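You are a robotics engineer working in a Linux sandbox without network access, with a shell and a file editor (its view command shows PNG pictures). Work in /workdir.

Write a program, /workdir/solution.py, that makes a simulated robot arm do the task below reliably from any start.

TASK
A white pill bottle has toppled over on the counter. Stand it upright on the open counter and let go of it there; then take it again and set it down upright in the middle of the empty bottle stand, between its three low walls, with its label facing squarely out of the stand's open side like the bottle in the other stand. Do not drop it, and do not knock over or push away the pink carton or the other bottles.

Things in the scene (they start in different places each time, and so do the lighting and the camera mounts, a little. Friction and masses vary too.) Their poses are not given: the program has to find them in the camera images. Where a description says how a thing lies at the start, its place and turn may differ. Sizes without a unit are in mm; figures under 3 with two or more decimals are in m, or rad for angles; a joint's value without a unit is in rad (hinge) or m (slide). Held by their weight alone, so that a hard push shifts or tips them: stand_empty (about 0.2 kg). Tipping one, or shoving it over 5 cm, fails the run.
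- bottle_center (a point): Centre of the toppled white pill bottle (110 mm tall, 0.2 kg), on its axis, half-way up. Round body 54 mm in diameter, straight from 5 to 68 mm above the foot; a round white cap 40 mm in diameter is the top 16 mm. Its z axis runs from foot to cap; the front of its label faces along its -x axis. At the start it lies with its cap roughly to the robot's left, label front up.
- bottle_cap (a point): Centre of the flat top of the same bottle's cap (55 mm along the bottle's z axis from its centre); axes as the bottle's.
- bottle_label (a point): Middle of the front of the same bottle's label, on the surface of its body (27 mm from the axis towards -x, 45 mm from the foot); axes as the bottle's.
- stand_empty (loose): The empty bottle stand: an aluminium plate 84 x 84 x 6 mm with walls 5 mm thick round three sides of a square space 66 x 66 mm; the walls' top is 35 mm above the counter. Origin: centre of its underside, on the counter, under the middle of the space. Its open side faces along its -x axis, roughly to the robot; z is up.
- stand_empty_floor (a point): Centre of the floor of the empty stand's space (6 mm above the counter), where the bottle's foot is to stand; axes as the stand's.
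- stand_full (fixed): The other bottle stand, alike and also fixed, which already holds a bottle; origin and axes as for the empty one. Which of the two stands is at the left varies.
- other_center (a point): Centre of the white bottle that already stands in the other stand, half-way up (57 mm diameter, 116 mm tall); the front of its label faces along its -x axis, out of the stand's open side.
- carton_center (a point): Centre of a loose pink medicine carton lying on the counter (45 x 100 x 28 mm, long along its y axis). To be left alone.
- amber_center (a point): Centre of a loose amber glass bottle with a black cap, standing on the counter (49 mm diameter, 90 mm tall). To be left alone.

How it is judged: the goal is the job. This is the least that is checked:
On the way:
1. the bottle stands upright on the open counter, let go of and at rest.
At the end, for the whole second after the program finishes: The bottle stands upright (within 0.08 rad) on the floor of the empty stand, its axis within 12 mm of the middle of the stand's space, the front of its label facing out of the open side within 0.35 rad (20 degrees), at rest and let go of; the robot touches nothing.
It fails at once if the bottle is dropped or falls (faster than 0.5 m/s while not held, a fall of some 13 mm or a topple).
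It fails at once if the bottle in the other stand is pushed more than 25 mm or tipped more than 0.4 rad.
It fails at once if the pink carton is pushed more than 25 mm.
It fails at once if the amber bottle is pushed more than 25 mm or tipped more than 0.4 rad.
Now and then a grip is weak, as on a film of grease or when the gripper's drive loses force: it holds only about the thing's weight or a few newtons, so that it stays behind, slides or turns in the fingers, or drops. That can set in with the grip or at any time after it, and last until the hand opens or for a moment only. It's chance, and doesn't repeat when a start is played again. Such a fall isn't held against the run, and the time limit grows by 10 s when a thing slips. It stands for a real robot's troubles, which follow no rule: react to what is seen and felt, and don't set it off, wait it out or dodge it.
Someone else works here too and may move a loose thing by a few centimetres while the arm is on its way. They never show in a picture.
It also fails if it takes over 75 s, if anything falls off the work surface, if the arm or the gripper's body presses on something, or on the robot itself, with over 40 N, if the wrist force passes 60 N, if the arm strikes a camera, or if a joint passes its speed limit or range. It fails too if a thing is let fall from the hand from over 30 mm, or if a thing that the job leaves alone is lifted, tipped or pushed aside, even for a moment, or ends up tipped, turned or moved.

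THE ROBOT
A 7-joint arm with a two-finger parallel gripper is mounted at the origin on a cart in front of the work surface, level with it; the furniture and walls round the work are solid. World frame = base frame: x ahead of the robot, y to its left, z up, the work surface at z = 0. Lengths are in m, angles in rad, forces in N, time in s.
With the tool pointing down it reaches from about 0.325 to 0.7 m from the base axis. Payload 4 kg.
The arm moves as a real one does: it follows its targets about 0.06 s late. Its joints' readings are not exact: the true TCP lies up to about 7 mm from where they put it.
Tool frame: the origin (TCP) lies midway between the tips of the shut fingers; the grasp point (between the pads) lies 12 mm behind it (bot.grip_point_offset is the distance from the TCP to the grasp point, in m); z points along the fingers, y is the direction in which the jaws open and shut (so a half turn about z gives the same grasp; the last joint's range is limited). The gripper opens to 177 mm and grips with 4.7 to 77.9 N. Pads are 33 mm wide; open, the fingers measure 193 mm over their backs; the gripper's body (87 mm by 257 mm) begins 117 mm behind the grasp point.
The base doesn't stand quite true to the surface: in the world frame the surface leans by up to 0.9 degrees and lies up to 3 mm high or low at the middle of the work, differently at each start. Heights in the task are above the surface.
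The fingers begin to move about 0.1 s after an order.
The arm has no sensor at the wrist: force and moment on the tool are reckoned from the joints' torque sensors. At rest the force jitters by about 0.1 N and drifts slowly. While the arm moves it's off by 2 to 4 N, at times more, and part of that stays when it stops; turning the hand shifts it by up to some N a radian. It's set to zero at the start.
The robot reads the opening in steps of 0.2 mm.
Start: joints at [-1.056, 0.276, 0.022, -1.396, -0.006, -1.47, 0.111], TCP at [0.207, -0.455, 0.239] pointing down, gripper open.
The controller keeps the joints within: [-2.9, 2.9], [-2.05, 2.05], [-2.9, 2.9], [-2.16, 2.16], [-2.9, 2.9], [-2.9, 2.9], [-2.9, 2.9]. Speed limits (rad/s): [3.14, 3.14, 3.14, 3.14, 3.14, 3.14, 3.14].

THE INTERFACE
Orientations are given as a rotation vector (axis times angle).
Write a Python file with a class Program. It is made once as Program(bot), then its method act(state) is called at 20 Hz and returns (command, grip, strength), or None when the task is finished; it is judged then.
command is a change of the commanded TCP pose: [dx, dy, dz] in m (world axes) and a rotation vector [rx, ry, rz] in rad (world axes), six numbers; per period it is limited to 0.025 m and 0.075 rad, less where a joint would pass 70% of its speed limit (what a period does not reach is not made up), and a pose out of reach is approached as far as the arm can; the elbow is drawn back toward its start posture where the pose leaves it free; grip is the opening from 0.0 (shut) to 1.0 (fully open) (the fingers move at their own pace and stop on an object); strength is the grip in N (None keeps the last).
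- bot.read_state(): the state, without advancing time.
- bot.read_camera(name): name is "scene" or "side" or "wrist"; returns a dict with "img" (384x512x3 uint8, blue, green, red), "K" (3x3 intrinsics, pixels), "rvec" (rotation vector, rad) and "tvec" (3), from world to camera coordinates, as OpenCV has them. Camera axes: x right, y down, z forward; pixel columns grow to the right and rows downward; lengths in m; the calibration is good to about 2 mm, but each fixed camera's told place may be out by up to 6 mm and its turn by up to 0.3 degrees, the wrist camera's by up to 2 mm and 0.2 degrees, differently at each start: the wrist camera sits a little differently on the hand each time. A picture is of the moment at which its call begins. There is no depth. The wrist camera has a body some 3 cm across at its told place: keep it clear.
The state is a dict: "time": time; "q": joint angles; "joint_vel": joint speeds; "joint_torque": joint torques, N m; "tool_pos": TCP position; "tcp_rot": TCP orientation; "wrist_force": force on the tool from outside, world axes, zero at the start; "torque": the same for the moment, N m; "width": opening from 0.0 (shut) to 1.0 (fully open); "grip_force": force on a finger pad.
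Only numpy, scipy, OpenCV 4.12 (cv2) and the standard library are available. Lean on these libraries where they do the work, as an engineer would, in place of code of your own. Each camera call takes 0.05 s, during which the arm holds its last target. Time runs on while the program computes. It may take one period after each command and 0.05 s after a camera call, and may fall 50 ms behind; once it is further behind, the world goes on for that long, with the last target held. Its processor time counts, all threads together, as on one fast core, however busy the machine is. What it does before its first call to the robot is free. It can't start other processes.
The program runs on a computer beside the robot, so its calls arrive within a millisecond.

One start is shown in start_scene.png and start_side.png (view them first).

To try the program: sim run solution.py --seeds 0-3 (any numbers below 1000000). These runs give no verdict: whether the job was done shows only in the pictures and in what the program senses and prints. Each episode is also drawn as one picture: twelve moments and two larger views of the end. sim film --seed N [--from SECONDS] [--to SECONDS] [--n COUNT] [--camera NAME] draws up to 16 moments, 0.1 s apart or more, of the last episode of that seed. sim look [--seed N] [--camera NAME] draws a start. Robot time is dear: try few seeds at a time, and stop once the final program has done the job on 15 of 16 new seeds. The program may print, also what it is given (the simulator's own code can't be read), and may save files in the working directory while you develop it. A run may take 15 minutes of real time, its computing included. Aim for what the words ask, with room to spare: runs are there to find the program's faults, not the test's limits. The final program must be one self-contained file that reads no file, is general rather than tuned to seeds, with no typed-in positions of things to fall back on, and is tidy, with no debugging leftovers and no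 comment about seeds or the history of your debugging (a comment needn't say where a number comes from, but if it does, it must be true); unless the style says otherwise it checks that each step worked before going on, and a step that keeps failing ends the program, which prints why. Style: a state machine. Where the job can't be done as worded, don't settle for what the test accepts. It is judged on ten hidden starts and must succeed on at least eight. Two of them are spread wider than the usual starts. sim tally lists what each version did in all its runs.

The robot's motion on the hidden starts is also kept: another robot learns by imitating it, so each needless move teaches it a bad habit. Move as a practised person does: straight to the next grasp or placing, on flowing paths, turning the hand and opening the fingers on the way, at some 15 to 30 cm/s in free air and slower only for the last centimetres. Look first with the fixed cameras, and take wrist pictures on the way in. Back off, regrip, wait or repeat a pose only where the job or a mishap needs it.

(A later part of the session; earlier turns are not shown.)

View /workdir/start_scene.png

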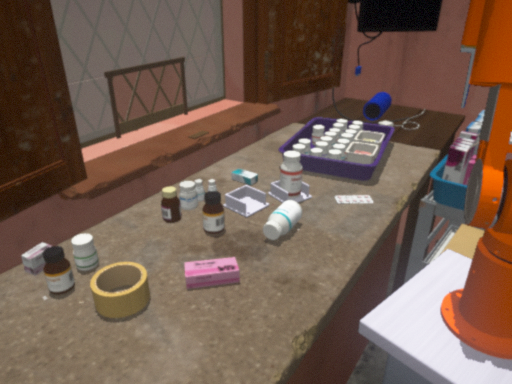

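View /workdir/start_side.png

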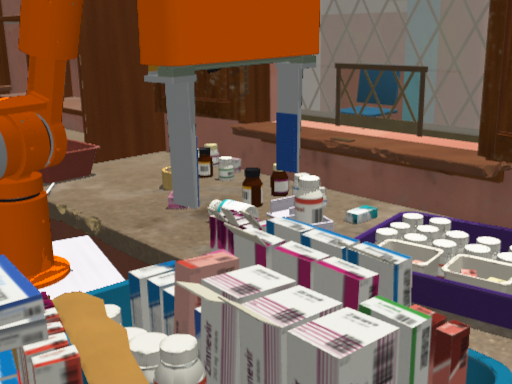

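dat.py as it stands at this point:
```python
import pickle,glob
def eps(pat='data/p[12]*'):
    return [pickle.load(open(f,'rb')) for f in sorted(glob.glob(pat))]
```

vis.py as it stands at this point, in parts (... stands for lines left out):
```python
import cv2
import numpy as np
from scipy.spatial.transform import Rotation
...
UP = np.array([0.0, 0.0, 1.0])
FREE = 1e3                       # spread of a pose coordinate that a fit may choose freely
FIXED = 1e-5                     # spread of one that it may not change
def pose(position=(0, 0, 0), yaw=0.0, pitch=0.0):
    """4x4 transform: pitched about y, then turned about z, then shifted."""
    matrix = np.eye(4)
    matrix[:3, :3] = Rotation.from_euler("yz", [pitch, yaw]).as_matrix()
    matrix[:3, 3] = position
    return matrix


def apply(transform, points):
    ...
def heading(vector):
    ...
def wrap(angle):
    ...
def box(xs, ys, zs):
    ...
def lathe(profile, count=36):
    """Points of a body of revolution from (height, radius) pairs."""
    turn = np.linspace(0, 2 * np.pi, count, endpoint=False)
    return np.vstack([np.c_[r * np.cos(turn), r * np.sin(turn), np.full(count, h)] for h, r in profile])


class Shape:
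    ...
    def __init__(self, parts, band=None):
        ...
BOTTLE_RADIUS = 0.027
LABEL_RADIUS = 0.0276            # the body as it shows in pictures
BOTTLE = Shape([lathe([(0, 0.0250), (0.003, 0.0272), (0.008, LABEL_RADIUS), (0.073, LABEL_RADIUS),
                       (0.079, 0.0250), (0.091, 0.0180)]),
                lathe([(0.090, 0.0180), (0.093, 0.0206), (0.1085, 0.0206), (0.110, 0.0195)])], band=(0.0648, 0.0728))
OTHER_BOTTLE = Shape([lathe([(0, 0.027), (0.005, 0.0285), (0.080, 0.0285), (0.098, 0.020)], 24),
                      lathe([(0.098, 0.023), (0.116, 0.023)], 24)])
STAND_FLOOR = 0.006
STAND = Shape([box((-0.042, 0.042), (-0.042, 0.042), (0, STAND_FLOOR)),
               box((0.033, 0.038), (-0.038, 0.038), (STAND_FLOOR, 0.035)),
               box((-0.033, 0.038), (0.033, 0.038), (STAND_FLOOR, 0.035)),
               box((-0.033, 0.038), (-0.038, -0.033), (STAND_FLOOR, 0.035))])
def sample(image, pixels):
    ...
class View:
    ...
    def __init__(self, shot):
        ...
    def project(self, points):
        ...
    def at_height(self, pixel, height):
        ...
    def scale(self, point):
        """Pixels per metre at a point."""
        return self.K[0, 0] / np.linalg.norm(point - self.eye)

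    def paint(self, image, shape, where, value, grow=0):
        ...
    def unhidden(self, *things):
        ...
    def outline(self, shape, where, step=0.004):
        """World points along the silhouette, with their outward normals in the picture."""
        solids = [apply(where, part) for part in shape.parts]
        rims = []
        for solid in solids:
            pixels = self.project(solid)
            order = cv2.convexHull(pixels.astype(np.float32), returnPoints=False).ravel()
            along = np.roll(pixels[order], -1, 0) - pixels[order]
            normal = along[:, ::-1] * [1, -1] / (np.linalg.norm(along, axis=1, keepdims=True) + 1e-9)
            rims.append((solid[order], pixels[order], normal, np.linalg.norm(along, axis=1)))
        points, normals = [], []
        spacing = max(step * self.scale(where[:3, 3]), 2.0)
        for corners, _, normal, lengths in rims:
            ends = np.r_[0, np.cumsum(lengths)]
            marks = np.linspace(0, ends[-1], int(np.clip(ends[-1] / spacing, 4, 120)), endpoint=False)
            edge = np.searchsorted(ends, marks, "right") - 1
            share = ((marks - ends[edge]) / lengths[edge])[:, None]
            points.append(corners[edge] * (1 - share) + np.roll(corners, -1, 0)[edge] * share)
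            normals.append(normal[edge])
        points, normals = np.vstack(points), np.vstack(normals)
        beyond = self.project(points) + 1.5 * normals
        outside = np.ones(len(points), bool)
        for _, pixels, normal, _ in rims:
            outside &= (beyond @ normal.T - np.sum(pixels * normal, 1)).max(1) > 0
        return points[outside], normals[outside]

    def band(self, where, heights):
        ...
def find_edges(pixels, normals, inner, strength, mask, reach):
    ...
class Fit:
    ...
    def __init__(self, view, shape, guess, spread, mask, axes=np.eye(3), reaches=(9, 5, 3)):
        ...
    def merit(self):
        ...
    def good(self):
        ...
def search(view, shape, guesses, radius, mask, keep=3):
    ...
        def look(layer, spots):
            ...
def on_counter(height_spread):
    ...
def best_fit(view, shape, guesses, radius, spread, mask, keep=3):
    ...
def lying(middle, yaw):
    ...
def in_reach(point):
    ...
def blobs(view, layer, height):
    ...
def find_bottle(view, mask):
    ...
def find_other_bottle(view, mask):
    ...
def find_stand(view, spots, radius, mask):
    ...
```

```bash
cd /workdir; cat > solution.py <<'E'
"""Stand a toppled pill bottle up, let go, take it by the cap and set it in the empty stand, label out.

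The scene camera gives the layout; wrist pictures taken on the way refine it and watch the bottle in the hand.
The hand's poses are five numbers: the grasp point, a yaw, and a tilt that swings the fingers from straight
down towards that yaw.  The jaws always close horizontally.
"""
from collections import deque, namedtuple
from enum import Enum, auto

import cv2
import numpy as np
from scipy import ndimage
from scipy.spatial.transform import Rotation

cv2.setNumThreads(1)

# ------------------------------------------------------------------------------------------------ geometry

UP = np.array([0.0, 0.0, 1.0])


def pose(position=(0, 0, 0), yaw=0.0, pitch=0.0):
    """4x4 transform: pitched about y, then turned about z, then shifted."""
    matrix = np.eye(4)
    matrix[:3, :3] = Rotation.from_euler("yz", [pitch, yaw]).as_matrix()
    matrix[:3, 3] = position
    return matrix


def apply(transform, points):
    return points @ transform[:3, :3].T + transform[:3, 3]


def heading(vector):
    return np.arctan2(vector[1], vector[0])


def wrap(angle):
    return (angle + np.pi) % (2 * np.pi) - np.pi


def unit(vectors):
    return vectors / (np.linalg.norm(vectors, axis=-1, keepdims=True) + 1e-9)


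def lattice(xs, ys, zs):
    return np.stack(np.meshgrid(xs, ys, zs, indexing="ij"), -1).reshape(-1, 3).astype(float)


def lathe(profile, count=36):
    """Points of a body of revolution from (height, radius) pairs."""
    turn = np.linspace(0, 2 * np.pi, count, endpoint=False)
    return np.vstack([np.c_[r * np.cos(turn), r * np.sin(turn), np.full(count, h)] for h, r in profile])


def gap_between(first, second):
    """How far apart two poses of the bottle put its foot or its cap."""
    ends = np.outer([0, BOTTLE_HEIGHT], UP)
    return np.linalg.norm(apply(first, ends) - apply(second, ends), axis=1).max()


# --------------------------------------------------------------------------------------- shapes of things

Band = namedtuple("Band", "colour radius heights")


class Shape:
    """A solid made of convex parts, with or without a coloured band round its z axis."""

    def __init__(self, parts, band=None):
        self.parts, self.band = parts, band
        self.points = np.vstack(parts)
        self.middle = (self.points.min(0) + self.points.max(0)) / 2


BOTTLE_HEIGHT, BOTTLE_RADIUS, CAP_RADIUS = 0.110, 0.027, 0.020
LABEL_RADIUS = 0.0276            # the body as it shows in pictures
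BOTTLE = Shape([lathe([(0, 0.0250), (0.003, 0.0272), (0.008, LABEL_RADIUS), (0.073, LABEL_RADIUS),
                       (0.079, 0.0250), (0.091, 0.0180)]),
                lathe([(0.090, 0.0180), (0.093, 0.0206), (0.1085, 0.0206), (0.110, 0.0195)])],
               Band("teal", LABEL_RADIUS, (0.0648, 0.0728)))
BOTTLE_HULL = lathe([(0.002, 0.027), (0.025, 0.027), (0.05, 0.027), (0.073, 0.027), (0.11, 0.02)], 12)

STAND_FLOOR, STAND_TOP = 0.006, 0.035
STAND = Shape([lattice((-0.042, 0.042), (-0.042, 0.042), (0, STAND_FLOOR)),
               lattice((0.033, 0.038), (-0.038, 0.038), (STAND_FLOOR, STAND_TOP)),
               lattice((-0.033, 0.038), (0.033, 0.038), (STAND_FLOOR, STAND_TOP)),
               lattice((-0.033, 0.038), (-0.038, -0.033), (STAND_FLOOR, STAND_TOP))])
FULL_STAND = Shape(STAND.parts + [lathe([(0.006, 0.029), (0.083, 0.029), (0.103, 0.019)], 24),
                                  lathe([(0.103, 0.0215), (0.122, 0.0215)], 24)],
                   Band("crimson", 0.029, (0.075, 0.083)))
FILLED_STAND = Shape(STAND.parts + [part + STAND_FLOOR * UP for part in BOTTLE.parts],
                     BOTTLE.band._replace(heights=tuple(h + STAND_FLOOR for h in BOTTLE.band.heights)))

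# The print on the label, measured from wrist pictures: rows from top to bottom, columns round the bottle
# from the label's front, digits for the amount of ink.
LABEL_INK = np.array([[int(digit) for digit in row] for row in (
    "0" * 90,
)], float)


def lying_pose(middle, yaw):
    """The bottle on its side, cap towards `yaw`, label up."""
    where = pose(yaw=yaw, pitch=np.pi / 2)
    where[:3, 3] = [middle[0], middle[1], BOTTLE_RADIUS] - BOTTLE_HEIGHT / 2 * where[:3, 2]
    return where


def is_upright(bottle):
    return bottle[2, 2] > 0.7


def underside(bottle):
    return apply(bottle, BOTTLE_HULL)[:, 2].min() - 0.002 * abs(bottle[2, 2])


# ------------------------------------------------------------------------------------------------- the arm

PERIOD = 0.05
START_TCP = np.array([0.207, -0.455, 0.239])
FULL_OPENING = 0.177
FINGER_HALF_WIDTH, FINGER_THICKNESS, FINGER_LENGTH, TIP = 0.0165, 0.008, 0.117, 0.0115
SHOULDER_HEIGHT, UPPER_ARM, FOREARM, WRIST_OFFSET, WRIST_TO_GRASP = 0.234, 0.449, 0.375, 0.053, 0.377
WRIST_CAMERA = np.array([0.073, -0.007, -0.213])
TURN_RATE = 1.3

Waypoint = namedtuple("Waypoint", "hand speed")


def hand_axes(hands):
    """Rotation matrices for an array of hand poses."""
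    yaw, tilt = hands[..., 3], hands[..., 4]
    x = np.stack([np.cos(yaw) * np.cos(tilt), np.sin(yaw) * np.cos(tilt), np.sin(tilt)], -1)
    z = np.stack([np.cos(yaw) * np.sin(tilt), np.sin(yaw) * np.sin(tilt), -np.cos(tilt)], -1)
    return np.stack([x, np.cross(z, x), z], -1)


def hand_frame(hand):
    frame = np.eye(4)
    frame[:3, :3], frame[:3, 3] = hand_axes(hand), hand[:3]
    return frame


def shifted(hand, offset):
    return hand + np.r_[offset, 0, 0]


def between(hands, count=3):
    """Poses along the straight legs through a list of hand poses, the first left out."""
    return np.vstack([np.linspace(a, b, count + 1)[1:] for a, b in zip(hands, hands[1:])])


def reachable(hands):
    """Whether each hand pose keeps the elbow, wrist and last joint well within range, elbow upright."""
    axes = hand_axes(hands)
    jaws, fingers = axes[..., 1], axes[..., 2]
    hinge = np.zeros_like(fingers)
    for _ in range(4):
        wrist = hands[:, :3] - WRIST_TO_GRASP * fingers + WRIST_OFFSET * hinge - SHOULDER_HEIGHT * UP
        out = np.hypot(wrist[:, 0], wrist[:, 1])
        elbow = np.arccos(np.clip((out ** 2 + wrist[:, 2] ** 2 - UPPER_ARM ** 2 - FOREARM ** 2)
                                  / (2 * UPPER_ARM * FOREARM), -1, 1))
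        slope = np.arctan2(out, wrist[:, 2]) + elbow - np.arctan2(FOREARM * np.sin(elbow),
                                                                 UPPER_ARM + FOREARM * np.cos(elbow))
        forearm = np.c_[wrist[:, :2] * (np.sin(slope) / out)[:, None], np.cos(slope)]
        hinge = unit(np.cross(forearm, fingers))
    bend = np.arccos(np.clip(np.sum(forearm * fingers, 1), -1, 1))
    spin = np.arctan2(np.sum(jaws * np.cross(hinge, fingers), 1), -np.sum(jaws * hinge, 1))
    unwound = np.abs(spin + hands[:, 3] - np.arctan2(wrist[:, 1], wrist[:, 0])) < 2.0
    return (elbow > 0.4) & (elbow < 2.03) & (bend > 0.35) & (bend < 2.4) & (np.abs(spin) < 2.72) & unwound


def hand_shape(opening):
    """The fingers and the gripper's body, as they hide things from a camera."""
    inner, outer = opening / 2, opening / 2 + FINGER_THICKNESS + 0.001
    across = (-FINGER_HALF_WIDTH, FINGER_HALF_WIDTH)
    return Shape([lattice(across, (side * inner, side * outer), (-FINGER_LENGTH, TIP)) for side in (-1, 1)]
                 + [lattice((-0.03, 0.022), (-0.13, 0.13), (-0.2, -FINGER_LENGTH))])


def hand_hull(opening):
    """Points on the hand, in its own frame, and the room that each should have."""
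    back = opening / 2 + FINGER_THICKNESS
    groups = [(lattice(np.linspace(-1, 1, 3) * FINGER_HALF_WIDTH, (-back, back),
                       (TIP, 0, -0.02, -0.05, -0.08)), 0.004),
              (lattice((-0.028, 0, 0.028), np.linspace(-0.129, 0.129, 11), (-FINGER_LENGTH,)), 0.016),
              (lattice((-0.028, 0.028), np.linspace(-0.129, 0.129, 7), (-0.155, -0.195, -0.235)), 0.02),
              (lattice((-0.062,), (-0.03, 0, 0.03), (-FINGER_LENGTH, -0.16)), 0.014),
              (WRIST_CAMERA[None], 0.04),
              (lattice((0,), (0,), (-0.29, -WRIST_TO_GRASP)), 0.075)]
    return np.vstack([points for points, _ in groups]), np.hstack([[room] * len(points) for points, room in groups])


class Arm:
    """Turns waypoints into smooth commands: a goal runs along straight legs, and the hand follows its average."""

    WEIGHTS = np.hanning(11)[1:-1] / np.hanning(11).sum()

    def __init__(self, state):
        self.forces = deque(maxlen=8)
        self.feel(state)
        self.opening, self.strength = self.width, None
        self.resynchronise()
        if np.linalg.norm(self.sent_position - START_TCP) < 0.01:      # the arm sags below its first target
            self.sent_position = START_TCP.copy()
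        axes = self.frame[:3, :3]
        self.target = np.r_[self.sent_position - TIP * axes[:, 2], heading(axes[:, 0]), np.arcsin(axes[2, 0])]
        self.halt()

    def feel(self, state):
        self.time, self.width, self.squeeze = state["time"], state["width"] * FULL_OPENING, state["grip_force"]
        self.forces.append(np.array(state["wrist_force"]))
        self.frame = self.frame_of(state)

    @staticmethod
    def frame_of(state):
        frame = np.eye(4)
        frame[:3, :3] = Rotation.from_rotvec(state["tcp_rot"]).as_matrix()
        frame[:3, 3] = state["tool_pos"] - TIP * frame[:3, 2]
        return frame

    @property
    def jolt(self):
        """The force on the hand beyond what it was a moment ago, which takes out the reading's slow error."""
        return self.forces[-1] - np.median(list(self.forces)[:4], axis=0)

    def resynchronise(self):
        """Take the measured pose for the commanded one, so that the next commands make up what was missed."""
        self.sent_position, self.sent_axes = apply(self.frame, TIP * UP), self.frame[:3, :3]

    def halt(self, offset=(0, 0, 0)):
        self.goal = shifted(self.target, offset)
        self.trail = deque([self.goal] * len(self.WEIGHTS), maxlen=len(self.WEIGHTS))

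    def advance(self, route, leg):
        """Run the goal on for a period, starting on a given leg; return the leg that it is then on."""
        time_left = PERIOD
        while True:
            hand, speed = route[min(leg, len(route) - 1)]
            way = hand - self.goal
            needed = max(np.linalg.norm(way[:3]) / speed, np.linalg.norm(way[3:]) / TURN_RATE)
            if needed > time_left:
                self.goal = self.goal + way * time_left / needed
                return leg
            self.goal, time_left, leg = hand, time_left - needed, leg + 1
            if leg >= len(route):
                return len(route)

    @property
    def at_goal(self):
        return np.linalg.norm((self.target - self.goal) * [1, 1, 1, 0.1, 0.1]) < 0.001

    def command(self):
        self.trail.append(self.goal)
        self.target = self.WEIGHTS @ np.array(self.trail)
        axes = hand_axes(self.target)
        shift = self.target[:3] + TIP * axes[:, 2] - self.sent_position
        turn = Rotation.from_matrix(axes @ self.sent_axes.T).as_rotvec()
        share = 1 / max(1, np.linalg.norm(shift) / 0.024, np.linalg.norm(turn) / 0.072)
        self.sent_position = self.sent_position + share * shift
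        self.sent_axes = Rotation.from_rotvec(share * turn).as_matrix() @ self.sent_axes
        return share * np.r_[shift, turn], self.opening / FULL_OPENING, self.strength


class Move:
    """A passage along a route that is worked out afresh each period, and so follows what is seen on the way."""

    def __init__(self, arm, route):
        self.arm, self.route, self.leg, self.waited = arm, route, 0, 0

    def under_way(self):
        route = self.route()
        self.leg = self.arm.advance(route, self.leg)
        if self.leg < len(route) or not self.arm.at_goal:
            return True
        self.waited += 1
        if self.waited == 6:
            self.arm.resynchronise()
        return self.waited < 16 and np.linalg.norm(self.arm.frame[:3, 3] - self.arm.goal[:3]) > 0.004


# -------------------------------------------------------------------------------------------------- seeing

FREE, FIXED = 1e3, 1e-5          # spreads of a pose coordinate that a fit may choose freely, or not change
FROM_AFAR = (FREE, FREE, 0.001, FIXED, FIXED, FREE)
FROM_NEAR = (FREE, FREE, 0.002, FIXED, FIXED, FREE)
LEANING = (FREE, FREE, 0.002, 0.1, 0.1, FIXED)
IN_HAND = (0.01, 0.002, 0.01, 0.005, 0.1, 0.005)


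def sample(image, pixels, method=cv2.INTER_LINEAR):
    """Look an image up at an (n, m, 2) array of pixels; zero outside it."""
    return cv2.remap(image, np.clip(pixels, -100, 1000).astype(np.float32), None, method)


class View:
    """One calibrated picture, its pixels classed by colour ratios, which shadows leave alone."""

    def __init__(self, shot, hand, opening):
        self.hand = hand
        self.K = np.asarray(shot["K"], float)
        self.R = Rotation.from_rotvec(np.ravel(shot["rvec"])).as_matrix()
        self.t = np.ravel(shot["tvec"])
        self.eye = -self.R.T @ self.t
        blue, green, self.red = cv2.split(cv2.GaussianBlur(shot["img"].astype(np.float32), (3, 3), 0.7))
        log_blue, log_green, log_red = (cv2.log(channel + 4) for channel in (blue, green, self.red))
        warmth, tint = log_red - log_blue, log_green - (log_red + log_blue) / 2
        w, t = warmth[::4, ::4], tint[::4, ::4]
        brown = (w > 0.2) & (w < 0.6) & (t > -0.02) & (t < 0.08)
        counter_warmth, counter_tint = (np.median(w[brown]), np.median(t[brown])) if brown.any() else (0.35, 0.03)
        warmth -= counter_warmth
        tint -= counter_tint
        self.counter = ((warmth > -0.14) & (warmth < 0.25) & (np.abs(tint) < 0.06)).astype(np.float32)
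        self.white = ((warmth <= -0.14) & (warmth > -0.6) & (np.abs(tint) < 0.09)).astype(np.float32)
        self.paleness = blue - np.float32(np.exp(-counter_warmth)) * self.red      # zero on the counter
        self.colour = {"teal": ((tint - warmth / 2 > 0.3) & (tint + warmth / 2 > -0.28)).astype(np.float32),
                       "crimson": ((warmth / 2 - tint > 0.15) & (tint + warmth / 2 < 0.05)
                                   & (warmth > 0)).astype(np.float32)}
        self.vividness = {"teal": green - self.red, "crimson": self.red - green}
        self.clear = np.ones(self.red.shape, np.uint8)
        self.paint(self.clear, hand_shape(opening), hand, 0, grow=3)

    def project(self, points):
        image = (points @ self.R.T + self.t) @ self.K.T
        return image[..., :2] / np.maximum(image[..., 2:], 1e-3)

    def at_height(self, pixel, height):
        ray = self.R.T @ np.linalg.solve(self.K, [pixel[0], pixel[1], 1.0])
        return self.eye + ray * (height - self.eye[2]) / ray[2]

    def scale(self, point):
        """Pixels per metre at a point."""
        return self.K[0, 0] / np.linalg.norm(point - self.eye)

    def paint(self, image, shape, where, value, grow):
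        for part in shape.parts:
            pixels = np.clip(self.project(apply(where, part)), -5000, 5000)
            hull = cv2.convexHull(np.round(pixels).astype(np.int32))
            cv2.fillConvexPoly(image, hull, value)
            cv2.polylines(image, [hull], True, value, 2 * grow)

    def without(self, *things):
        """Mask of the pixels that neither the hand nor one of the (shape, pose) pairs covers."""
        mask = self.clear.copy()
        for shape, where in things:
            if where is not None:
                self.paint(mask, shape, where, 0, grow=2)
        return mask

    def shown(self, shape, where, mask):
        """The share of a shape that is in the picture and not masked."""
        return sample(mask, self.project(apply(where, shape.points))[None]).mean()

    def outline(self, shape, where, step=0.004):
        """World points along the silhouette, with their outward normals in the picture."""
        spacing = max(step * self.scale(where[:3, 3]), 2.0)
        points, normals, hulls = [], [], []
        for part in shape.parts:
            corners = apply(where, part)
            corners = corners[cv2.convexHull(self.project(corners).astype(np.float32), returnPoints=False).ravel()]
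            pixels = self.project(corners)
            sides = np.roll(pixels, -1, 0) - pixels
            outward = unit(sides[:, ::-1] * [1, -1])
            ends = np.r_[0, np.cumsum(np.linalg.norm(sides, axis=1) + 1e-9)]
            marks = np.linspace(0, ends[-1], int(np.clip(ends[-1] / spacing, 4, 120)), endpoint=False)
            side = np.searchsorted(ends, marks, "right") - 1
            share = ((marks - ends[side]) / np.diff(ends)[side])[:, None]
            points.append(corners[side] * (1 - share) + np.roll(corners, -1, 0)[side] * share)
            normals.append(outward[side])
            hulls.append((outward, np.sum(pixels * outward, 1)))
        points, normals = np.vstack(points), np.vstack(normals)
        beyond = self.project(points) + 1.5 * normals
        outside = np.all([(beyond @ outward.T - limits).max(1) > 0 for outward, limits in hulls], axis=0)
        return points[outside], normals[outside]

    def ring(self, where, radius, height):
        """World points round the near side of a bottle, with the normals in the picture that point to its cap."""
        local = lathe([(height, radius)])
        radial = unit(local * [1, 1, 0]) @ where[:3, :3].T
        points = apply(where, local)
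        near = np.sum(radial * unit(self.eye - points), 1) > 0.25
        points, radial = points[near], radial[near]
        pixels = self.project(points)
        along = self.project(points + 0.001 * np.cross(where[:3, 2], radial)) - pixels
        return points, unit(along[:, ::-1] * [-1, 1]) * -1

    def band_shown(self, shape, where):
        """The share of the near side of a shape's band that has its colour in the picture."""
        points = self.ring(where, shape.band.radius, np.mean(shape.band.heights))[0]
        return sample(self.colour[shape.band.colour], self.project(points)[None]).mean() if len(points) else 0.0


def find_edges(pixels, normals, inner, strength, mask, reach):
    """Offsets along the normals to where the class `inner` ends and `strength` falls; NaN where it does not."""
    offsets = np.arange(-reach - 3, reach + 4)
    line = pixels[:, None] + offsets[None, :, None] * normals[:, None]
    side = normals[:, None, ::-1] * [1, -1]
    inside = sample(inner, line)
    level = sum(sample(strength, line + shift * side) for shift in (-1, 0, 1))
    slope = level[:, 2:-4] - level[:, 4:-2]
    step = (inside[:, :-6] + inside[:, 1:-5] - inside[:, 6:] - inside[:, 5:-1]) / 2
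    merit = slope * (step > 0.45) * sample(mask, line[:, 3:-3]) / (1 + (offsets[3:-3] / reach) ** 2)
    rows, best = np.arange(len(pixels)), np.argmax(merit[:, 1:-1], 1) + 1
    before, peak, after = (slope[rows, best + k] for k in (-1, 0, 1))
    fine = np.clip(0.5 * (after - before) / np.maximum(2 * peak - before - after, 1e-3), -1, 1)
    return np.where(merit[rows, best] > 4, best - reach + fine, np.nan)


class Fit:
    """A shape's pose, refined on the edges in a picture.

    `spread` says how far it may go from the guess: three shifts, then three turns, along `axes`.
    `support` is the share of its visible edges that were found, `conflict` the share of its outline that has
    bare counter inside, and `seen` the share of its outline that is visible.
    """

    def __init__(self, view, shape, guess, spread, mask, axes=np.eye(3), reaches=(7, 4, 3)):
        self.pose, self.support, self.conflict, self.seen = guess, 0.0, 0.0, 0.0
        basis = np.kron(np.eye(2), axes)
        prior = basis @ np.diag(np.asarray(spread, float) ** -2) @ basis.T
        moved = np.zeros(6)
        for reach in reaches:
            points, normals, gaps = self.measure(view, shape, mask, reach)
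            found = np.isfinite(gaps)
            if found.sum() < 8:
                self.support = 0.0
                return
            points, normals, gaps = points[found], normals[found], gaps[found]
            centre, pixels = apply(self.pose, shape.middle), view.project(points)
            slide = np.stack([np.sum((view.project(points + 1e-4 * axis) - pixels) * normals, 1) / 1e-4
                              for axis in np.eye(3)], 1)
            jacobian = np.c_[slide, np.cross(points - centre, slide)]
            change = np.zeros(6)
            for tolerance in np.geomspace(reach, max(reach / 5, 0.7), 5):
                weighted = jacobian.T * 0.5 / (1 + ((gaps - jacobian @ change) / tolerance) ** 2) ** 2
                change = np.linalg.solve(weighted @ jacobian + prior, weighted @ gaps - prior @ moved)
            moved += change
            step = np.eye(4)
            step[:3, :3] = Rotation.from_rotvec(change[3:]).as_matrix()
            step[:3, 3] = centre + change[:3] - step[:3, :3] @ centre
            self.pose = step @ self.pose
            self.support = np.sum(np.abs(gaps - jacobian @ change) < 1.3) / len(found)

    def measure(self, view, shape, mask, reach):
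        """The visible points of the outline and of the band's edges, their normals, and the gaps to the picture."""
        edges = [(*view.outline(shape, self.pose), 1 - view.counter, view.paleness)]
        if shape.band:
            for height, sign in zip(shape.band.heights, (-1, 1)):
                points, normals = view.ring(self.pose, shape.band.radius, height)
                edges.append((points, sign * normals, view.colour[shape.band.colour],
                              view.vividness[shape.band.colour]))
        measured = [(np.zeros((0, 3)), np.zeros((0, 2)), np.zeros(0))]
        for index, (points, normals, inner, strength) in enumerate(edges):
            pixels = view.project(points)
            visible = sample(mask, pixels[None])[0] > 0 if len(points) else np.zeros(0, bool)
            if not visible.any():
                continue
            points, normals, pixels = points[visible], normals[visible], pixels[visible]
            if index == 0:
                self.seen, self.conflict = visible.mean(), sample(view.counter, (pixels - 3 * normals)[None]).mean()
            measured.append((points, normals, find_edges(pixels, normals, inner, strength, mask, reach)))
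        return [np.concatenate(column) for column in zip(*measured)]

    @property
    def merit(self):
        return (self.support - 2 * self.conflict) * min(1.0, 0.5 + self.seen)

    @property
    def good(self):
        return self.support > 0.5 and self.conflict < 0.08 and self.seen > 0.3


def search(view, shape, guesses, radius, mask, keep):
    """Slide each guess about by up to `radius`; return the few that best match the picture's colours."""
    band = view.colour[shape.band.colour] * mask if shape.band else 0
    inside, outside = (0.4 * np.maximum(view.white, band) - view.counter) * mask, view.counter * mask
    results = []
    for guess in guesses:
        centre = apply(guess, shape.middle)
        scale = view.scale(centre)
        points, normals = view.outline(shape, guess, step=0.008)
        if len(points) < 8:
            continue
        pixels, inset = view.project(points), max(1.5, 0.003 * scale) * normals
        stride = max(1, round(0.003 * scale), round(radius * scale / 14))
        span = np.arange(-round(radius * scale / stride), round(radius * scale / stride) + 1) * stride
        shifts = np.stack(np.meshgrid(span, span), -1).reshape(-1, 2).astype(np.float32)

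        def slid(layer, spots):
            return sample(layer, spots[:, None].astype(np.float32) + shifts, cv2.INTER_NEAREST)

        within = slid(inside, pixels - inset)
        score = np.mean(within + (within > 0) * slid(outside, pixels + inset), 0)
        if shape.band:
            ring = view.ring(guess, shape.band.radius, np.mean(shape.band.heights))[0]
            if len(ring):
                score += 0.6 * slid(band, view.project(ring)).mean(0)
        best = np.argmax(score)
        shift = view.at_height(view.project(centre) + shifts[best], centre[2]) - centre
        results.append((score[best], pose(shift) @ guess))
    return [where for _, where in sorted(results, key=lambda result: -result[0])[:keep]]


def best_fit(view, shape, guesses, radius, spread, mask, keep=3, axes=np.eye(3)):
    fits = [Fit(view, shape, guess, spread, mask, axes) for guess in search(view, shape, guesses, radius, mask, keep)]
    return max(fits, key=lambda fit: fit.merit, default=None)


def track(view, shape, last, mask):
    """The pose of a thing that was at `last` and may have been moved by some centimetres; None if not seen."""
    if view.shown(shape, last, mask) < 0.3:
        return None
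    fit = Fit(view, shape, last, FROM_NEAR, mask)
    if fit.merit < 0.7:
        centre = pose(apply(last, shape.middle))
        turns = (0,) if shape is BOTTLE and is_upright(last) else (-0.25, 0, 0.25)
        guesses = [centre @ pose(yaw=turn) @ np.linalg.inv(centre) @ last for turn in turns]
        wider = best_fit(view, shape, guesses, 0.05, FROM_NEAR, mask, keep=1)
        if wider and wider.merit > fit.merit + 0.05:
            fit = wider
    return fit.pose if fit.good else None


def blobs(view, colour, height, mask):
    """Where in the arm's reach the larger patches of a colour are, if they are at a given height."""
    _, _, stats, centres = cv2.connectedComponentsWithStats((view.colour[colour] * mask).astype(np.uint8))
    sizes = stats[1:, cv2.CC_STAT_AREA]
    spots = [view.at_height(centres[1 + i], height) for i in np.argsort(-sizes)[:60] if sizes[i] >= 10]
    return [spot for spot in spots if spot[0] > 0.25 and np.hypot(spot[0], spot[1]) < 0.75]


def find_bottle(view, mask, spread):
    """The bottle's pose, lying or standing, found by its teal band; None if it is not seen."""
    guesses = []
    for spot in blobs(view, "teal", 0.045, mask)[:4]:
        guesses += [lying_pose(spot - 0.012 * np.array([np.cos(yaw), np.sin(yaw), 0]), yaw)
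                    for yaw in np.radians(np.arange(0, 360, 20))]
        guesses.append(pose(view.at_height(view.project(spot), 0.065) * [1, 1, 0]))
    fit = best_fit(view, BOTTLE, guesses, 0.035, spread, mask, keep=4)
    return fit.pose if fit and fit.merit > 0.4 and fit.conflict < 0.1 else None


STAND_YAWS = np.radians(np.arange(-45, 46, 15))


def find_full_stand(view, mask):
    guesses = [pose(spot * [1, 1, 0], yaw) for spot in blobs(view, "crimson", 0.075, mask)[:7]
               for yaw in STAND_YAWS[1::2]]
    fit = best_fit(view, FULL_STAND, guesses, 0.04, FROM_AFAR, mask)
    return fit.pose if fit and fit.merit > 0.25 else None


def find_empty_stand(view, full_stand, mask, spread):
    """The empty stand's pose, looked for on both sides of the full one; None if it is not seen."""
    guesses = [pose(full_stand[:3, 3] + [0, side, 0], yaw) for side in (-0.22, -0.12, 0.12, 0.22) for yaw in STAND_YAWS]
    fit = best_fit(view, STAND, [guess for guess in guesses if view.shown(STAND, guess, view.clear) > 0.3],
                   0.07, spread, mask)
    return fit.pose if fit and fit.good else None


def label_ink(view, bottle, columns):
    """The print on the bottle's near side, unrolled like LABEL_INK, and which of it is in clear view."""
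    turn, height = np.meshgrid((np.arange(4 * columns) - 1.5) * np.pi / (2 * columns),
                               np.linspace(0.0615, 0.0145, 48))
    radial = np.stack([-np.cos(turn), -np.sin(turn), 0 * turn], -1)
    points = apply(bottle, LABEL_RADIUS * radial + height[..., None] * UP)
    pixels = view.project(points)
    sight = apply(np.linalg.inv(bottle), view.eye) - LABEL_RADIUS * radial - height[..., None] * UP
    facing = np.sum(radial * unit(sight * [1, 1, 0]), -1) > 0.4
    valid = facing & (np.sum(radial * unit(sight), -1) > 0.2) & (sample(view.clear, pixels) > 0)
    shade = sample(view.red, pixels) + 1
    ink = 1 - shade / cv2.morphologyEx(shade, cv2.MORPH_CLOSE, np.ones((13, 1), np.uint8))
    size = (columns, 8)
    return (np.sqrt(cv2.resize(ink, size, interpolation=cv2.INTER_AREA).clip(0)),
            cv2.resize(valid.astype(np.float32), size, interpolation=cv2.INTER_AREA) > 0.99)


def read_label(view, bottle):
    """The bottle's pose, turned about its axis so that its label matches the picture; None if nothing matches."""
    return bottle


# ------------------------------------------------------------------------------------------------ planning

class Scenery:
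    """What is on the counter: the two stands as models, the rest as the space that no picture saw through."""

    CELL = np.array([0.01, 0.01, 0.02])
    CORNER = np.array([0.1, -0.6, 0.0])
    COUNT = (75, 120, 12)
    OWN_GROUND = 0.35            # radius round the robot's base in which nothing stands above the counter

    def __init__(self):
        self.stand = self.full_stand = None
        self.level = 0.0
        self.cells = (self.CORNER + lattice(*map(np.arange, self.COUNT)) * self.CELL).reshape(*self.COUNT, 3)
        self.empty = np.zeros(self.COUNT, bool)
        self.bare_room = self.clutter_room = None

    def carve(self, view, bottle):
        """Mark as empty what a picture sees the counter through, and the space that the modelled things take."""
        through = cv2.morphologyEx(view.counter.astype(np.uint8), cv2.MORPH_CLOSE, np.ones((3, 3), np.uint8))
        through = cv2.erode(through, np.ones((3, 3), np.uint8))
        for shape, where in ((BOTTLE, bottle), (STAND, self.stand), (FULL_STAND, self.full_stand)):
            if where is not None:
                view.paint(through, shape, where, 1, grow=5)
        pixels = view.project(self.cells).reshape(self.COUNT[0], -1, 2)
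        self.empty |= sample(through * view.clear, pixels, cv2.INTER_NEAREST).reshape(self.COUNT) > 0
        self.clutter_room = None

    def survey(self):
        if self.clutter_room is None:
            solid = np.logical_and.accumulate(~self.empty, axis=2)
            solid[np.linalg.norm(self.cells[..., :2], axis=-1) < self.OWN_GROUND] = False
            solid[..., 0] = solid[..., -2:] = False
            self.clutter_room = ndimage.distance_transform_edt(~solid, self.CELL) - 0.007
            bare = ndimage.binary_closing(self.empty[..., 0])
            self.bare_room = ndimage.distance_transform_edt(bare, self.CELL[:2])

    def index(self, points):
        return tuple(np.clip(np.round((points - self.CORNER) / self.CELL).astype(int), 0, np.array(self.COUNT) - 1).T)

    def room(self, points):
        """Distance from each of an (n, 3) array of points to the nearest thing but the counter and the bottle."""
        self.survey()
        room = np.minimum(self.clutter_room[self.index(points)], np.hypot(points[:, 0], points[:, 1]) - 0.16)
        for where in (self.stand, self.full_stand):
            if where is None:
                continue
            local = apply(np.linalg.inv(where), points)
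            for low, high in (((-0.042, -0.042, 0), (0.042, 0.042, STAND_FLOOR)),
                              ((-0.033, -0.038, 0), (0.038, 0.038, STAND_TOP))):
                room = np.minimum(room, box_distance(np.maximum(low - local, local - high)))
            if where is self.full_stand:
                sideways = np.hypot(local[:, 0], local[:, 1]) - 0.029
                room = np.minimum(room, box_distance(np.c_[sideways, local[:, 2] - 0.122]))
        return room

    def open_ground(self, points):
        """Radius of the bare counter round each point."""
        self.survey()
        return np.minimum(self.bare_room[self.index(points)[:2]], self.room(points * [1, 1, 0] + 0.003 * UP))

    def shortfall(self, hands, opening, held=None):
        """By how much the hand, and the bottle if it is held, come too near to something along these poses."""
        points, wanted = hand_hull(opening)
        placed = np.einsum("nij,kj->nki", hand_axes(hands), points) + hands[:, None, :3]
        room = np.minimum(self.room(placed.reshape(-1, 3)).reshape(len(hands), -1), placed[..., 2] - self.level)
        lack = (wanted - room).max()
        if held is not None:
            placed = np.einsum("nij,kj->nki", hand_axes(hands), apply(held, BOTTLE_HULL)) + hands[:, None, :3]
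            lack = max(lack, 0.006 - self.room(placed.reshape(-1, 3)).min())
        return max(lack, 0.0)


def box_distance(excess):
    """Signed distance to a box, from how far a point lies beyond its faces."""
    return np.linalg.norm(np.maximum(excess, 0), axis=1) + np.minimum(excess.max(1), 0)


FAST, BRISK, CAREFUL, FEELING = 0.28, 0.18, 0.10, 0.03       # speeds
TRAVEL_HEIGHT = 0.18             # of the grasp point, clear of everything on the counter
BODY_GRIP, CAP_GRIP = 0.050, 0.104       # the grasp point's distance from the bottle's foot
STANDOFF = 0.075
HOVER = 0.013                    # how far above a surface the bottle is carried

BodyGrasp = namedtuple("BodyGrasp", "yaw tilt opening")


def body_grasp_pose(bottle, grasp):
    axis = heading(bottle[:3, 2]) + (np.pi if grasp.tilt > 0 else 0)
    hand = np.r_[apply(bottle, BODY_GRIP * UP), grasp.yaw + wrap(axis - grasp.yaw), grasp.tilt]
    return shifted(hand, -0.003 * hand_axes(hand)[:, 2])


def approach(start, hand, standoff):
    """A route from `start` that arcs in over everything and ends along the fingers."""
    near = shifted(hand, -standoff * hand_axes(hand)[:, 2])
    way = near - start
    distance = np.linalg.norm(way[:2])
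    over = near - way * min(0.3, 0.07 / (distance + 1e-6)) * [1, 1, 0, 1, 0]
    over[2], over[4] = max(TRAVEL_HEIGHT, near[2]), 0.6 * near[4]
    route = [Waypoint(over, FAST), Waypoint(near, BRISK), Waypoint(hand, CAREFUL)]
    if start[2] < TRAVEL_HEIGHT - 0.03:
        route.insert(0, Waypoint(np.r_[start[:2], TRAVEL_HEIGHT - 0.01, start[3:]], BRISK))
    return route


def plan_body_grasp(scenery, bottle, start):
    """How to take the lying bottle: leaning towards its cap as far as there is room, since the hand has to
    lean the rest of a right angle the other way when the bottle stands."""
    options = []
    for flipped in (False, True):
        yaw = wrap(heading(bottle[:3, 2]) + np.pi * flipped)
        for lean in np.radians([35, 30, 25, 20, 15]):
            for opening in (0.080, 0.068):
                grasp = BodyGrasp(yaw, lean if flipped else -lean, opening)
                route = approach(start, body_grasp_pose(bottle, grasp), STANDOFF)
                hands = between([waypoint.hand for waypoint in route[-3:]])
                if reachable(hands).all():
                    lack = scenery.shortfall(hands, opening)
                    options.append((100 * lack + flipped * 0.3 - 0.4 * lean - 5 * opening, lack, grasp))
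                    if lack == 0 and opening > 0.07 and not flipped:
                        return grasp
    _, lack, grasp = min(options, default=(0, 1, None), key=lambda option: option[0])
    return grasp if lack < 0.012 else None


def upright_tilt(held):
    """The hand's tilt at which a bottle held like this is upright."""
    return np.arctan2(held[0, 2], -held[2, 2])


def holding(held, spot, height, yaw, tilt):
    """The hand pose that has the bottle's foot over `spot` and its lowest point at `height`."""
    hand = np.r_[0, 0, 0, yaw, tilt]
    bottle = hand_frame(hand) @ held
    return shifted(hand, np.r_[spot[:2] - bottle[:2, 3], height - underside(bottle)])


def swing(start, held, spot, yaw, level, lift):
    """Hand poses that raise the bottle a little and swing it upright, ending just above `spot`."""
    end = holding(held, spot, level + HOVER, yaw, upright_tilt(held))
    hands = [shifted(start, 0.8 * lift * UP)]
    for share in (0.25, 0.5, 0.75):
        hand = start + share * (end - start)
        hands.append(shifted(hand, (level + lift - underside(hand_frame(hand) @ held)) * UP))
    if lift > 2 * HOVER:
        hands.append(shifted(end, (lift - HOVER) * UP))
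    return hands + [end]


def plan_swing(scenery, start, held):
    """Where to stand the bottle and which way the hand is to point: near, on bare counter, within reach."""
    spots = lattice(np.arange(-0.2, 0.21, 0.02), np.arange(-0.24, 0.25, 0.02), (0,)) + start[:3] * [1, 1, 0]
    ground = scenery.open_ground(spots)
    spots, ground = spots[ground > 0.045], ground[ground > 0.045]
    costs = np.linalg.norm(spots[:, :2] - start[:2], axis=1) + 3 * np.maximum(0.075 - ground, 0)
    if scenery.stand is not None:
        costs += 0.5 * np.linalg.norm(spots - apply(scenery.stand, np.array([-0.12, 0, 0])), axis=1)
    ends = []
    for yaw in start[3] + np.radians(np.r_[-180:-40:20, -40:40:10, 40:181:20]):
        hand = holding(held, np.zeros(2), scenery.level, yaw, upright_tilt(held))
        ends.append(np.c_[spots + hand[:3], np.tile(hand[3:], (len(spots), 1)), spots,
                          costs + 0.08 * abs(yaw - start[3])])
    ends = np.vstack(ends)
    ends = ends[reachable(ends[:, :5])]
    ends = ends[np.argsort(ends[:, -1])[:300]]
    points, wanted = hand_hull(0.08)
    placed = np.einsum("nij,kj->nki", hand_axes(ends[:, :5]), points[::2]) + ends[:, None, :3]
    lacks = (wanted[::2] + 0.008 - scenery.room(placed.reshape(-1, 3)).reshape(placed.shape[:2])).max(1, initial=0)
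    best = (0.012, None)
    for end in ends[np.argsort(ends[:, -1] + 30 * lacks)[:12]]:
        for lift in (0.016, 0.05):
            hands = swing(start, held, end[5:8], end[3], scenery.level, lift)
            path = between(hands, 2)
            if reachable(path).all():
                lack = max(scenery.shortfall(path, 2 * BOTTLE_RADIUS, held), scenery.shortfall(end[None, :5], 0.08))
                if lack == 0:
                    return hands
                best = min(best, (lack, hands), key=lambda option: option[0])
    return best[1]


def plan_cap_yaw(bottle, stand, present):
    """The hand's yaw for taking the cap such that it faces into the stand, more or less, when the label is right."""
    turn = wrap(heading(stand[:3, 0]) - heading(bottle[:3, 0]))
    yaws = np.r_[present, np.radians(np.arange(-160, 161, 10))]
    off_line = np.abs(wrap(yaws + turn - heading(stand[:3, 0])))
    costs = np.abs(yaws - present) + 3 * np.maximum(off_line - 0.4, 0)
    hands = np.c_[np.tile(apply(bottle, CAP_GRIP * UP), (len(yaws), 1)), yaws, 0 * yaws]
    return yaws[np.argmin(costs + 100 * ~reachable(hands))]


def carry_route(scenery, start, held, lift):
    """From `start` to the front of the stand's open side and in between its walls, turning the label on the way."""
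    stand, tilt = scenery.stand, upright_tilt(held)
    label = heading((hand_frame(np.r_[0, 0, 0, 0, tilt]) @ held)[:3, 0])
    yaw, height = wrap(heading(stand[:3, 0]) - label), stand[2, 3] + STAND_FLOOR + lift
    foot = (hand_frame(start) @ held)[:3, 3]
    ahead = -apply(np.linalg.inv(stand), foot)[0]
    door = apply(stand, np.array([-min(0.095, max(ahead, 0)) if np.linalg.norm(foot[:2] - stand[:2, 3]) < 0.05
                                  else -0.095, 0, 0]))
    return [Waypoint(holding(held, foot, height, start[3], start[4]), CAREFUL),
            Waypoint(holding(held, door, height, yaw, tilt), BRISK),
            Waypoint(holding(held, stand[:3, 3], height, yaw, tilt), CAREFUL)]


# --------------------------------------------------------------------------------------- the state machine

class State(Enum):
    SURVEY = auto()              # find everything with the scene camera
    TAKE_BODY = auto()           # reach for the lying bottle and grip it
    STAND_UP = auto()            # swing it upright and set it on the counter
    LET_GO = auto()              # open, and see how it stands
    TAKE_CAP = auto()            # grip the standing bottle from above
    CARRY = auto()               # bring it into the stand and set it down
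    WITHDRAW = auto()            # open, rise and check the result
    PUT_DOWN = auto()            # after a slip: rest the bottle on the counter
    RELOCATE = auto()            # after a mishap: find the bottle again
    DONE = auto()
    FAILED = auto()


GRIP_FORCE = 35.0
TOUCH, BUMP = 4.5, 14.0          # jolts that mean a landing, and a collision
LOOK_INTERVAL = 0.3
MAX_VISITS = 5
TIME_LIMIT = 72.0


class Program:
    """Each state is a generator that yields once per control period and returns the next state."""

    def __init__(self, bot):
        self.bot = bot
        self.scenery = Scenery()
        self.arm = None
        self.bottle = None           # the bottle's pose in the world
        self.held = None             # its pose in the hand, while it is gripped
        self.held_width = 0.0
        self.looked_at = self.stand_seen_at = -np.inf
        self.trouble = "none"
        self.visits = dict.fromkeys(State, 0)
        self.enter(State.SURVEY)

    def act(self, state):
        if self.arm is None:
            self.arm = Arm(state)
        self.arm.feel(state)
        while self.state not in (State.DONE, State.FAILED):
            try:
                next(self.steps)
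                return self.arm.command()
            except StopIteration as end:
                self.enter(end.value)
        return None

    def enter(self, state):
        self.visits[state] += 1
        if state not in (State.DONE, State.FAILED):
            if self.visits[state] > MAX_VISITS:
                state = self.give_up(f"{state.name} keeps failing; last trouble: {self.trouble}")
            else:
                self.steps = getattr(self, state.name.lower())()
        self.state = state

    def mishap(self, reason, remedy):
        self.trouble = reason
        print(f"{self.arm.time:.1f} s, {self.state.name}: {reason}")
        self.arm.halt()
        return remedy

    @staticmethod
    def give_up(reason):
        print(f"Giving up: {reason}")
        return State.FAILED

    # ---- looking

    def look(self, camera="wrist"):
        state = self.bot.read_state()
        self.looked_at = state["time"]
        return View(self.bot.read_camera(camera), Arm.frame_of(state), state["width"] * FULL_OPENING)

    def look_due(self):
        return self.arm.time - self.looked_at > LOOK_INTERVAL + PERIOD / 2

    def stands(self):
        return (STAND, self.scenery.stand), (FULL_STAND, self.scenery.full_stand)

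    def see_bottle(self, view):
        """Update the pose of the bottle on the counter; tell whether it was seen."""
        found = track(view, BOTTLE, self.bottle, view.clear)
        if found is not None:
            self.bottle = found
        return found is not None

    def see_empty_stand(self, view):
        scenery = self.scenery
        mask = view.without((BOTTLE, self.bottle), (FULL_STAND, scenery.full_stand))
        if scenery.stand is None:
            found = find_empty_stand(view, scenery.full_stand, mask, FROM_NEAR)
        else:
            found = track(view, STAND, scenery.stand, mask)
        if found is not None:
            scenery.stand, self.stand_seen_at = found, self.looked_at

    def see_full_stand(self, view):
        mask = view.without((BOTTLE, self.bottle))
        if view.shown(FULL_STAND, self.scenery.full_stand, mask) > 0.7:
            fit = best_fit(view, FULL_STAND, [self.scenery.full_stand], 0.02, FROM_NEAR, mask)
            if fit and fit.good:
                self.scenery.full_stand = fit.pose

    def see_held(self, view):
        """How far the bottle has slipped in the hand, as far as the picture shows; updates its pose if it has."""
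        expected, axes = view.hand @ self.held, view.hand[:3, :3]
        fit = Fit(view, BOTTLE, expected, IN_HAND, view.clear, axes, reaches=(9, 5, 3))
        if fit.conflict > 0.1 or (fit.support < 0.5 and view.band_shown(BOTTLE, expected) < 0.3
                                  and self.held_width > 2 * CAP_RADIUS + 0.006):
            guesses = [view.hand @ pose(pitch=turn) @ self.held for turn in np.radians(np.arange(-90, 91, 15))]
            wider = best_fit(view, BOTTLE, guesses, 0.025, IN_HAND, view.clear, axes=axes)
            if wider and wider.good:
                fit = wider
            elif fit.conflict > 0.2:
                return np.inf
        slip = gap_between(fit.pose, expected) if fit.good else 0.0
        if slip > 0.005:
            self.held = np.linalg.inv(view.hand) @ fit.pose
        self.bottle = view.hand @ self.held
        return slip

    # ---- steps that several states share

    def grip(self, diameter):
        """Close on the bottle; return whether the fingers hold something of the right size."""
        arm = self.arm
        arm.opening, arm.strength = 0.0, GRIP_FORCE
        for _ in range(20):
            before = arm.width
            yield
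            if arm.squeeze > 2 and abs(arm.width - before) < 0.0005:
                break
        if abs(arm.width - diameter) > 0.005:
            return False
        view = self.look()
        self.see_bottle(view)
        self.held, self.held_width = np.linalg.inv(view.hand) @ self.bottle, arm.width
        return True

    def release(self, opening):
        self.arm.opening, self.held = opening, None
        for _ in range(12):
            yield
            if self.arm.width > opening - 0.012:
                break

    def lost_grip(self):
        return self.arm.width < self.held_width - 0.006

    def lower(self, move, surface):
        """Run a move that ends below `surface` until the bottle lands; return whether it did."""
        while move.under_way():
            yield
            if self.arm.jolt[2] > TOUCH and underside(self.arm.frame @ self.held) < surface + HOVER - 0.002:
                self.arm.halt((0, 0, self.arm.frame[2, 3] - self.arm.target[2]))
                return True
        return False

    def astride(self, hand, radius):
        """Whether the open fingers are already on both sides of the bottle, so that they can go straight to `hand`."""
        arm = self.arm
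        ends = apply(np.linalg.inv(arm.frame) @ self.bottle, np.outer([0.02, 0.09], UP))
        return (np.abs(ends[:, 1]).max() < arm.opening / 2 - radius - 0.002 and abs(hand[3] - arm.target[3]) < 0.5
                and np.linalg.norm(hand[:3] - arm.target[:3]) < 0.08)

    # ---- the states

    def survey(self):
        view = self.look("scene")
        scenery = self.scenery
        self.bottle = find_bottle(view, view.clear, FROM_AFAR)
        scenery.full_stand = find_full_stand(view, view.without((BOTTLE, self.bottle)))
        if self.bottle is None or scenery.full_stand is None:
            yield
            return self.mishap("the bottle or the full stand is not to be seen", State.SURVEY)
        mask = view.without((BOTTLE, self.bottle), (FULL_STAND, scenery.full_stand))
        scenery.stand = find_empty_stand(view, scenery.full_stand, mask, FROM_AFAR)
        scenery.carve(view, self.bottle)
        return State.TAKE_BODY

    def take_body(self):
        arm, scenery, start = self.arm, self.scenery, self.arm.target
        grasp, planned_for, seen_at = plan_body_grasp(scenery, self.bottle, start), self.bottle, -np.inf
        if grasp is None:
            grasp = BodyGrasp(wrap(heading(self.bottle[:3, 2])), -0.4, 0.08)
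            planned_for = None
        direct = self.astride(body_grasp_pose(self.bottle, grasp), BOTTLE_RADIUS)

        def route():
            waypoints = approach(start, body_grasp_pose(self.bottle, grasp), STANDOFF)
            return waypoints[-1:] if direct else waypoints

        move = Move(arm, route)
        while move.under_way():
            arm.opening = grasp.opening
            yield
            distance = np.linalg.norm(body_grasp_pose(self.bottle, grasp)[:3] - arm.frame[:3, 3])
            if np.linalg.norm(arm.jolt) > BUMP:
                return self.mishap("the hand bumped into something", State.RELOCATE)
            if distance < 0.05 and not direct and (arm.time - seen_at > 1.0 or planned_for is None):
                return self.mishap("the bottle is not where it was, or cannot be gripped there", State.RELOCATE)
            if not (0.025 < distance < 0.33 and self.look_due()):
                continue
            view, before = self.look(), self.bottle
            if self.see_bottle(view):
                seen_at = arm.time
            self.see_empty_stand(view)
            if distance > STANDOFF + 0.03:
                self.see_full_stand(view)
                scenery.carve(view, self.bottle)
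            if planned_for is None or gap_between(self.bottle, planned_for) > 0.006:
                replanned = plan_body_grasp(scenery, self.bottle, start)
                grasp, planned_for = (replanned, self.bottle) if replanned else (grasp, None)
            if gap_between(self.bottle, before) > 0.008 and move.leg >= len(route()) - 1 and not direct:
                arm.halt()
                move.leg = len(route()) - 2
        if not (yield from self.grip(2 * BOTTLE_RADIUS)):
            return self.mishap("the fingers missed the bottle", State.RELOCATE)
        scenery.level = underside(self.bottle)
        return State.STAND_UP

    def stand_up(self):
        arm, level = self.arm, self.scenery.level
        hands = plan_swing(self.scenery, arm.target, self.held)
        if hands is None:
            yield from self.release(0.07)
            return self.give_up("there is no room within reach to stand the bottle up")
        route = [Waypoint(hands[0], CAREFUL)] + [Waypoint(hand, BRISK) for hand in hands[1:]]
        route.append(Waypoint(shifted(hands[-1], -(HOVER + 0.012) * UP), FEELING))
        move = Move(arm, lambda: route)
        while move.under_way() and abs(arm.target[4] - hands[-1][4]) > 0.03:
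            yield
            if self.lost_grip():
                return self.mishap("the bottle slid out of the fingers", State.RELOCATE)
            if np.linalg.norm(arm.jolt) > BUMP:
                return self.mishap("the bottle or the hand bumped into something", State.PUT_DOWN)
            if self.look_due() and self.see_held(self.look()) > 0.005:
                return self.mishap("the bottle slipped in the fingers", State.PUT_DOWN)
        yield
        if not (yield from self.lower(move, level)):
            return self.mishap("the bottle did not land", State.PUT_DOWN)
        return State.LET_GO

    def let_go(self):
        foot = self.arm.frame @ self.held
        self.bottle = pose(foot[:3, 3], heading(foot[:3, 0]))
        yield from self.release(0.082)
        view = self.look()
        if not self.see_bottle(view):
            return self.mishap("the bottle is not standing where it was put", State.RELOCATE)
        labelled = read_label(view, self.bottle)
        if labelled is not None:
            self.bottle = labelled
        return State.TAKE_CAP

    def take_cap(self):
        arm, scenery, start = self.arm, self.scenery, self.arm.target
        facing = scenery.stand if scenery.stand is not None else scenery.full_stand
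        yaw = plan_cap_yaw(self.bottle, facing, start[3])

        def grasp():
            return np.r_[apply(self.bottle, CAP_GRIP * UP), yaw, 0]

        direct = self.astride(np.r_[grasp()[:3], start[3:]], BOTTLE_RADIUS)

        def route():
            if not direct:
                return approach(start, grasp(), 0.045)
            return [Waypoint(np.r_[grasp()[:3], start[3], 0], CAREFUL), Waypoint(grasp(), CAREFUL)]

        move, missed = Move(arm, route), 0
        while move.under_way():
            yield
            if np.linalg.norm(arm.jolt) > BUMP:
                return self.mishap("the hand bumped into something", State.RELOCATE)
            if self.look_due() and np.linalg.norm(grasp()[:3] - arm.frame[:3, 3]) < 0.15:
                before = self.bottle
                missed = 0 if self.see_bottle(self.look()) else missed + 1
                if gap_between(self.bottle, before) > 0.01:
                    return self.mishap("the bottle was moved", State.TAKE_CAP)
        if not (yield from self.grip(2 * CAP_RADIUS)):
            return self.mishap("the fingers missed the cap", State.RELOCATE)
        return State.CARRY

    def carry(self):
        arm, scenery, start = self.arm, self.scenery, self.arm.target
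        if scenery.stand is None:
            return self.mishap("the empty stand has not been seen", State.PUT_DOWN)
        lift = HOVER - 0.002
        low = between([waypoint.hand for waypoint in carry_route(scenery, start, self.held, lift)[:2]], 8)
        if scenery.shortfall(low, 2 * CAP_RADIUS, self.held) > 0.002:
            lift = STAND_TOP + 0.008

        def route():
            waypoints = carry_route(scenery, start, self.held, lift)
            above = shifted(waypoints[-1].hand, (HOVER - 0.002 - lift) * UP)
            return waypoints + [Waypoint(above, CAREFUL), Waypoint(shifted(above, -(HOVER + 0.008) * UP), FEELING)]

        move = Move(arm, route)
        while move.under_way():
            yield
            foot = apply(np.linalg.inv(scenery.stand), (arm.frame @ self.held)[:3, 3])
            distance = np.linalg.norm(foot[:2])
            if self.lost_grip():
                return self.mishap("the bottle slid out of the fingers", State.RELOCATE)
            if distance < 0.004 and move.leg >= 4:
                break
            if np.linalg.norm(arm.jolt) > BUMP:
                return self.mishap("the bottle or the hand bumped into something", State.PUT_DOWN)
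            if self.look_due() and distance > 0.015:
                view, before = self.look(), scenery.stand
                if self.see_held(view) > 0.005 and distance > 0.07:
                    return self.mishap("the bottle slipped in the fingers", State.PUT_DOWN)
                self.see_empty_stand(view)
                if np.linalg.norm(scenery.stand[:2, 3] - before[:2, 3]) > 0.008 and move.leg >= 2:
                    arm.halt()
                    move.leg = 1
        yield
        if not (yield from self.lower(move, scenery.stand[2, 3] + STAND_FLOOR)):
            self.mishap("no landing was felt", None)
        return State.WITHDRAW

    def withdraw(self):
        arm = self.arm
        self.bottle = arm.frame @ self.held
        yield from self.release(0.064)
        route = [Waypoint(shifted(arm.target, 0.06 * UP), BRISK)]
        move = Move(arm, lambda: route)
        while move.under_way():
            yield
        view = self.look("scene")
        fit = best_fit(view, FILLED_STAND, [self.scenery.stand], 0.02, FROM_AFAR, view.without(self.stands()[1]))
        if fit and fit.merit > 0.35 and view.band_shown(FILLED_STAND, fit.pose) > 0.4:
            return State.DONE
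        return self.mishap("the bottle is not seen standing in the stand", State.RELOCATE)

    def put_down(self):
        yield
        return self.give_up("put down")

    def relocate(self):
        yield
        return self.give_up("relocate")
E
cat > devtail.py <<'E'


import pickle as _pk, time as _tm
np.set_printoptions(precision=4,suppress=True,linewidth=200)
_Base=Program
class Program(_Base):
    def __init__(s,bot):
        s.log=[];s.pics=[];s.marks=[]
        super().__init__(bot)
    def enter(s,st):
        s.marks.append((st.name,round(s.arm.time,2) if s.arm else 0));super().enter(st)
    def look(s,camera='wrist'):
        st=s.bot.read_state();s.looked_at=st['time'];shot=s.bot.read_camera(camera)
        s.pics.append(dict(cam=camera,shot=shot,st=st,state=s.state.name,before=s.snap()))
        return View(shot,Arm.frame_of(st),st['width']*FULL_OPENING)
    def snap(s): return dict(bottle=s.bottle,held=s.held,stand=s.scenery.stand,full=s.scenery.full_stand)
    def act(s,st):
        t=_tm.process_time()
        try: c=super().act(st)
        except Exception:
            import traceback;print(traceback.format_exc());c=None
        for p in s.pics:
            if 'after' not in p:p['after']=s.snap()
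        if c is not None and hasattr(s,'meddle'):c=s.meddle(c)
        s.log.append(dict(st=st,target=s.arm.target,state=s.state.name,cpu=_tm.process_time()-t,jolt=s.arm.jolt,c=c))
        if c is None:
            name=f'data/r_{_tm.time_ns()}.pkl';print(name,' '.join(f'{a}@{b}' for a,b in s.marks))
            _pk.dump((s.log,s.pics,s.scenery.empty),open(name,'wb'))
        return c
E
cat > t8.py <<'E'
from solution import *
from dat import *
import time
np.set_printoptions(precision=3,suppress=True,linewidth=200)
for log,pics in eps():
    st=pics[0][2];t=[time.process_time()];tk=lambda:t.append(time.process_time())
    v=View(pics[0][1],Arm.frame_of(st),.177);b=find_bottle(v,v.clear,FROM_AFAR);tk()
    sc=Scenery();sc.full_stand=find_full_stand(v,v.without((BOTTLE,b)));tk()
    sc.stand=find_empty_stand(v,sc.full_stand,v.without((BOTTLE,b),(FULL_STAND,sc.full_stand)),FROM_AFAR);tk()
    sc.carve(v,b);tk()
    start=Arm(st).target;g=plan_body_grasp(sc,b,start);tk()
    h=body_grasp_pose(b,g);held=np.linalg.inv(hand_frame(h))@b;hs=plan_swing(sc,h,held);tk()
    print(apply(b,BOTTLE.middle),sc.full_stand[:2,3],sc.stand[:2,3],np.degrees([heading(sc.stand[:3,0]),g.yaw,g.tilt]),g.opening,hs and (hs[-1],len(hs)),np.diff(t))
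    ok=reachable(np.array([np.r_[.42,.05,.2,1.22,.96],np.r_[.42,.05,.05,1.0,1.1]]))
H=np.logical_and.accumulate(~sc.empty,axis=2).sum(2)
cv2.imwrite('m.png',cv2.resize(np.vstack([H[::-1,::-1]*20,sc.bare_room[::-1,::-1]*2000]).clip(0,255).astype(np.uint8),None,fx=6,fy=6,interpolation=0))
E
python3 t8.py
```

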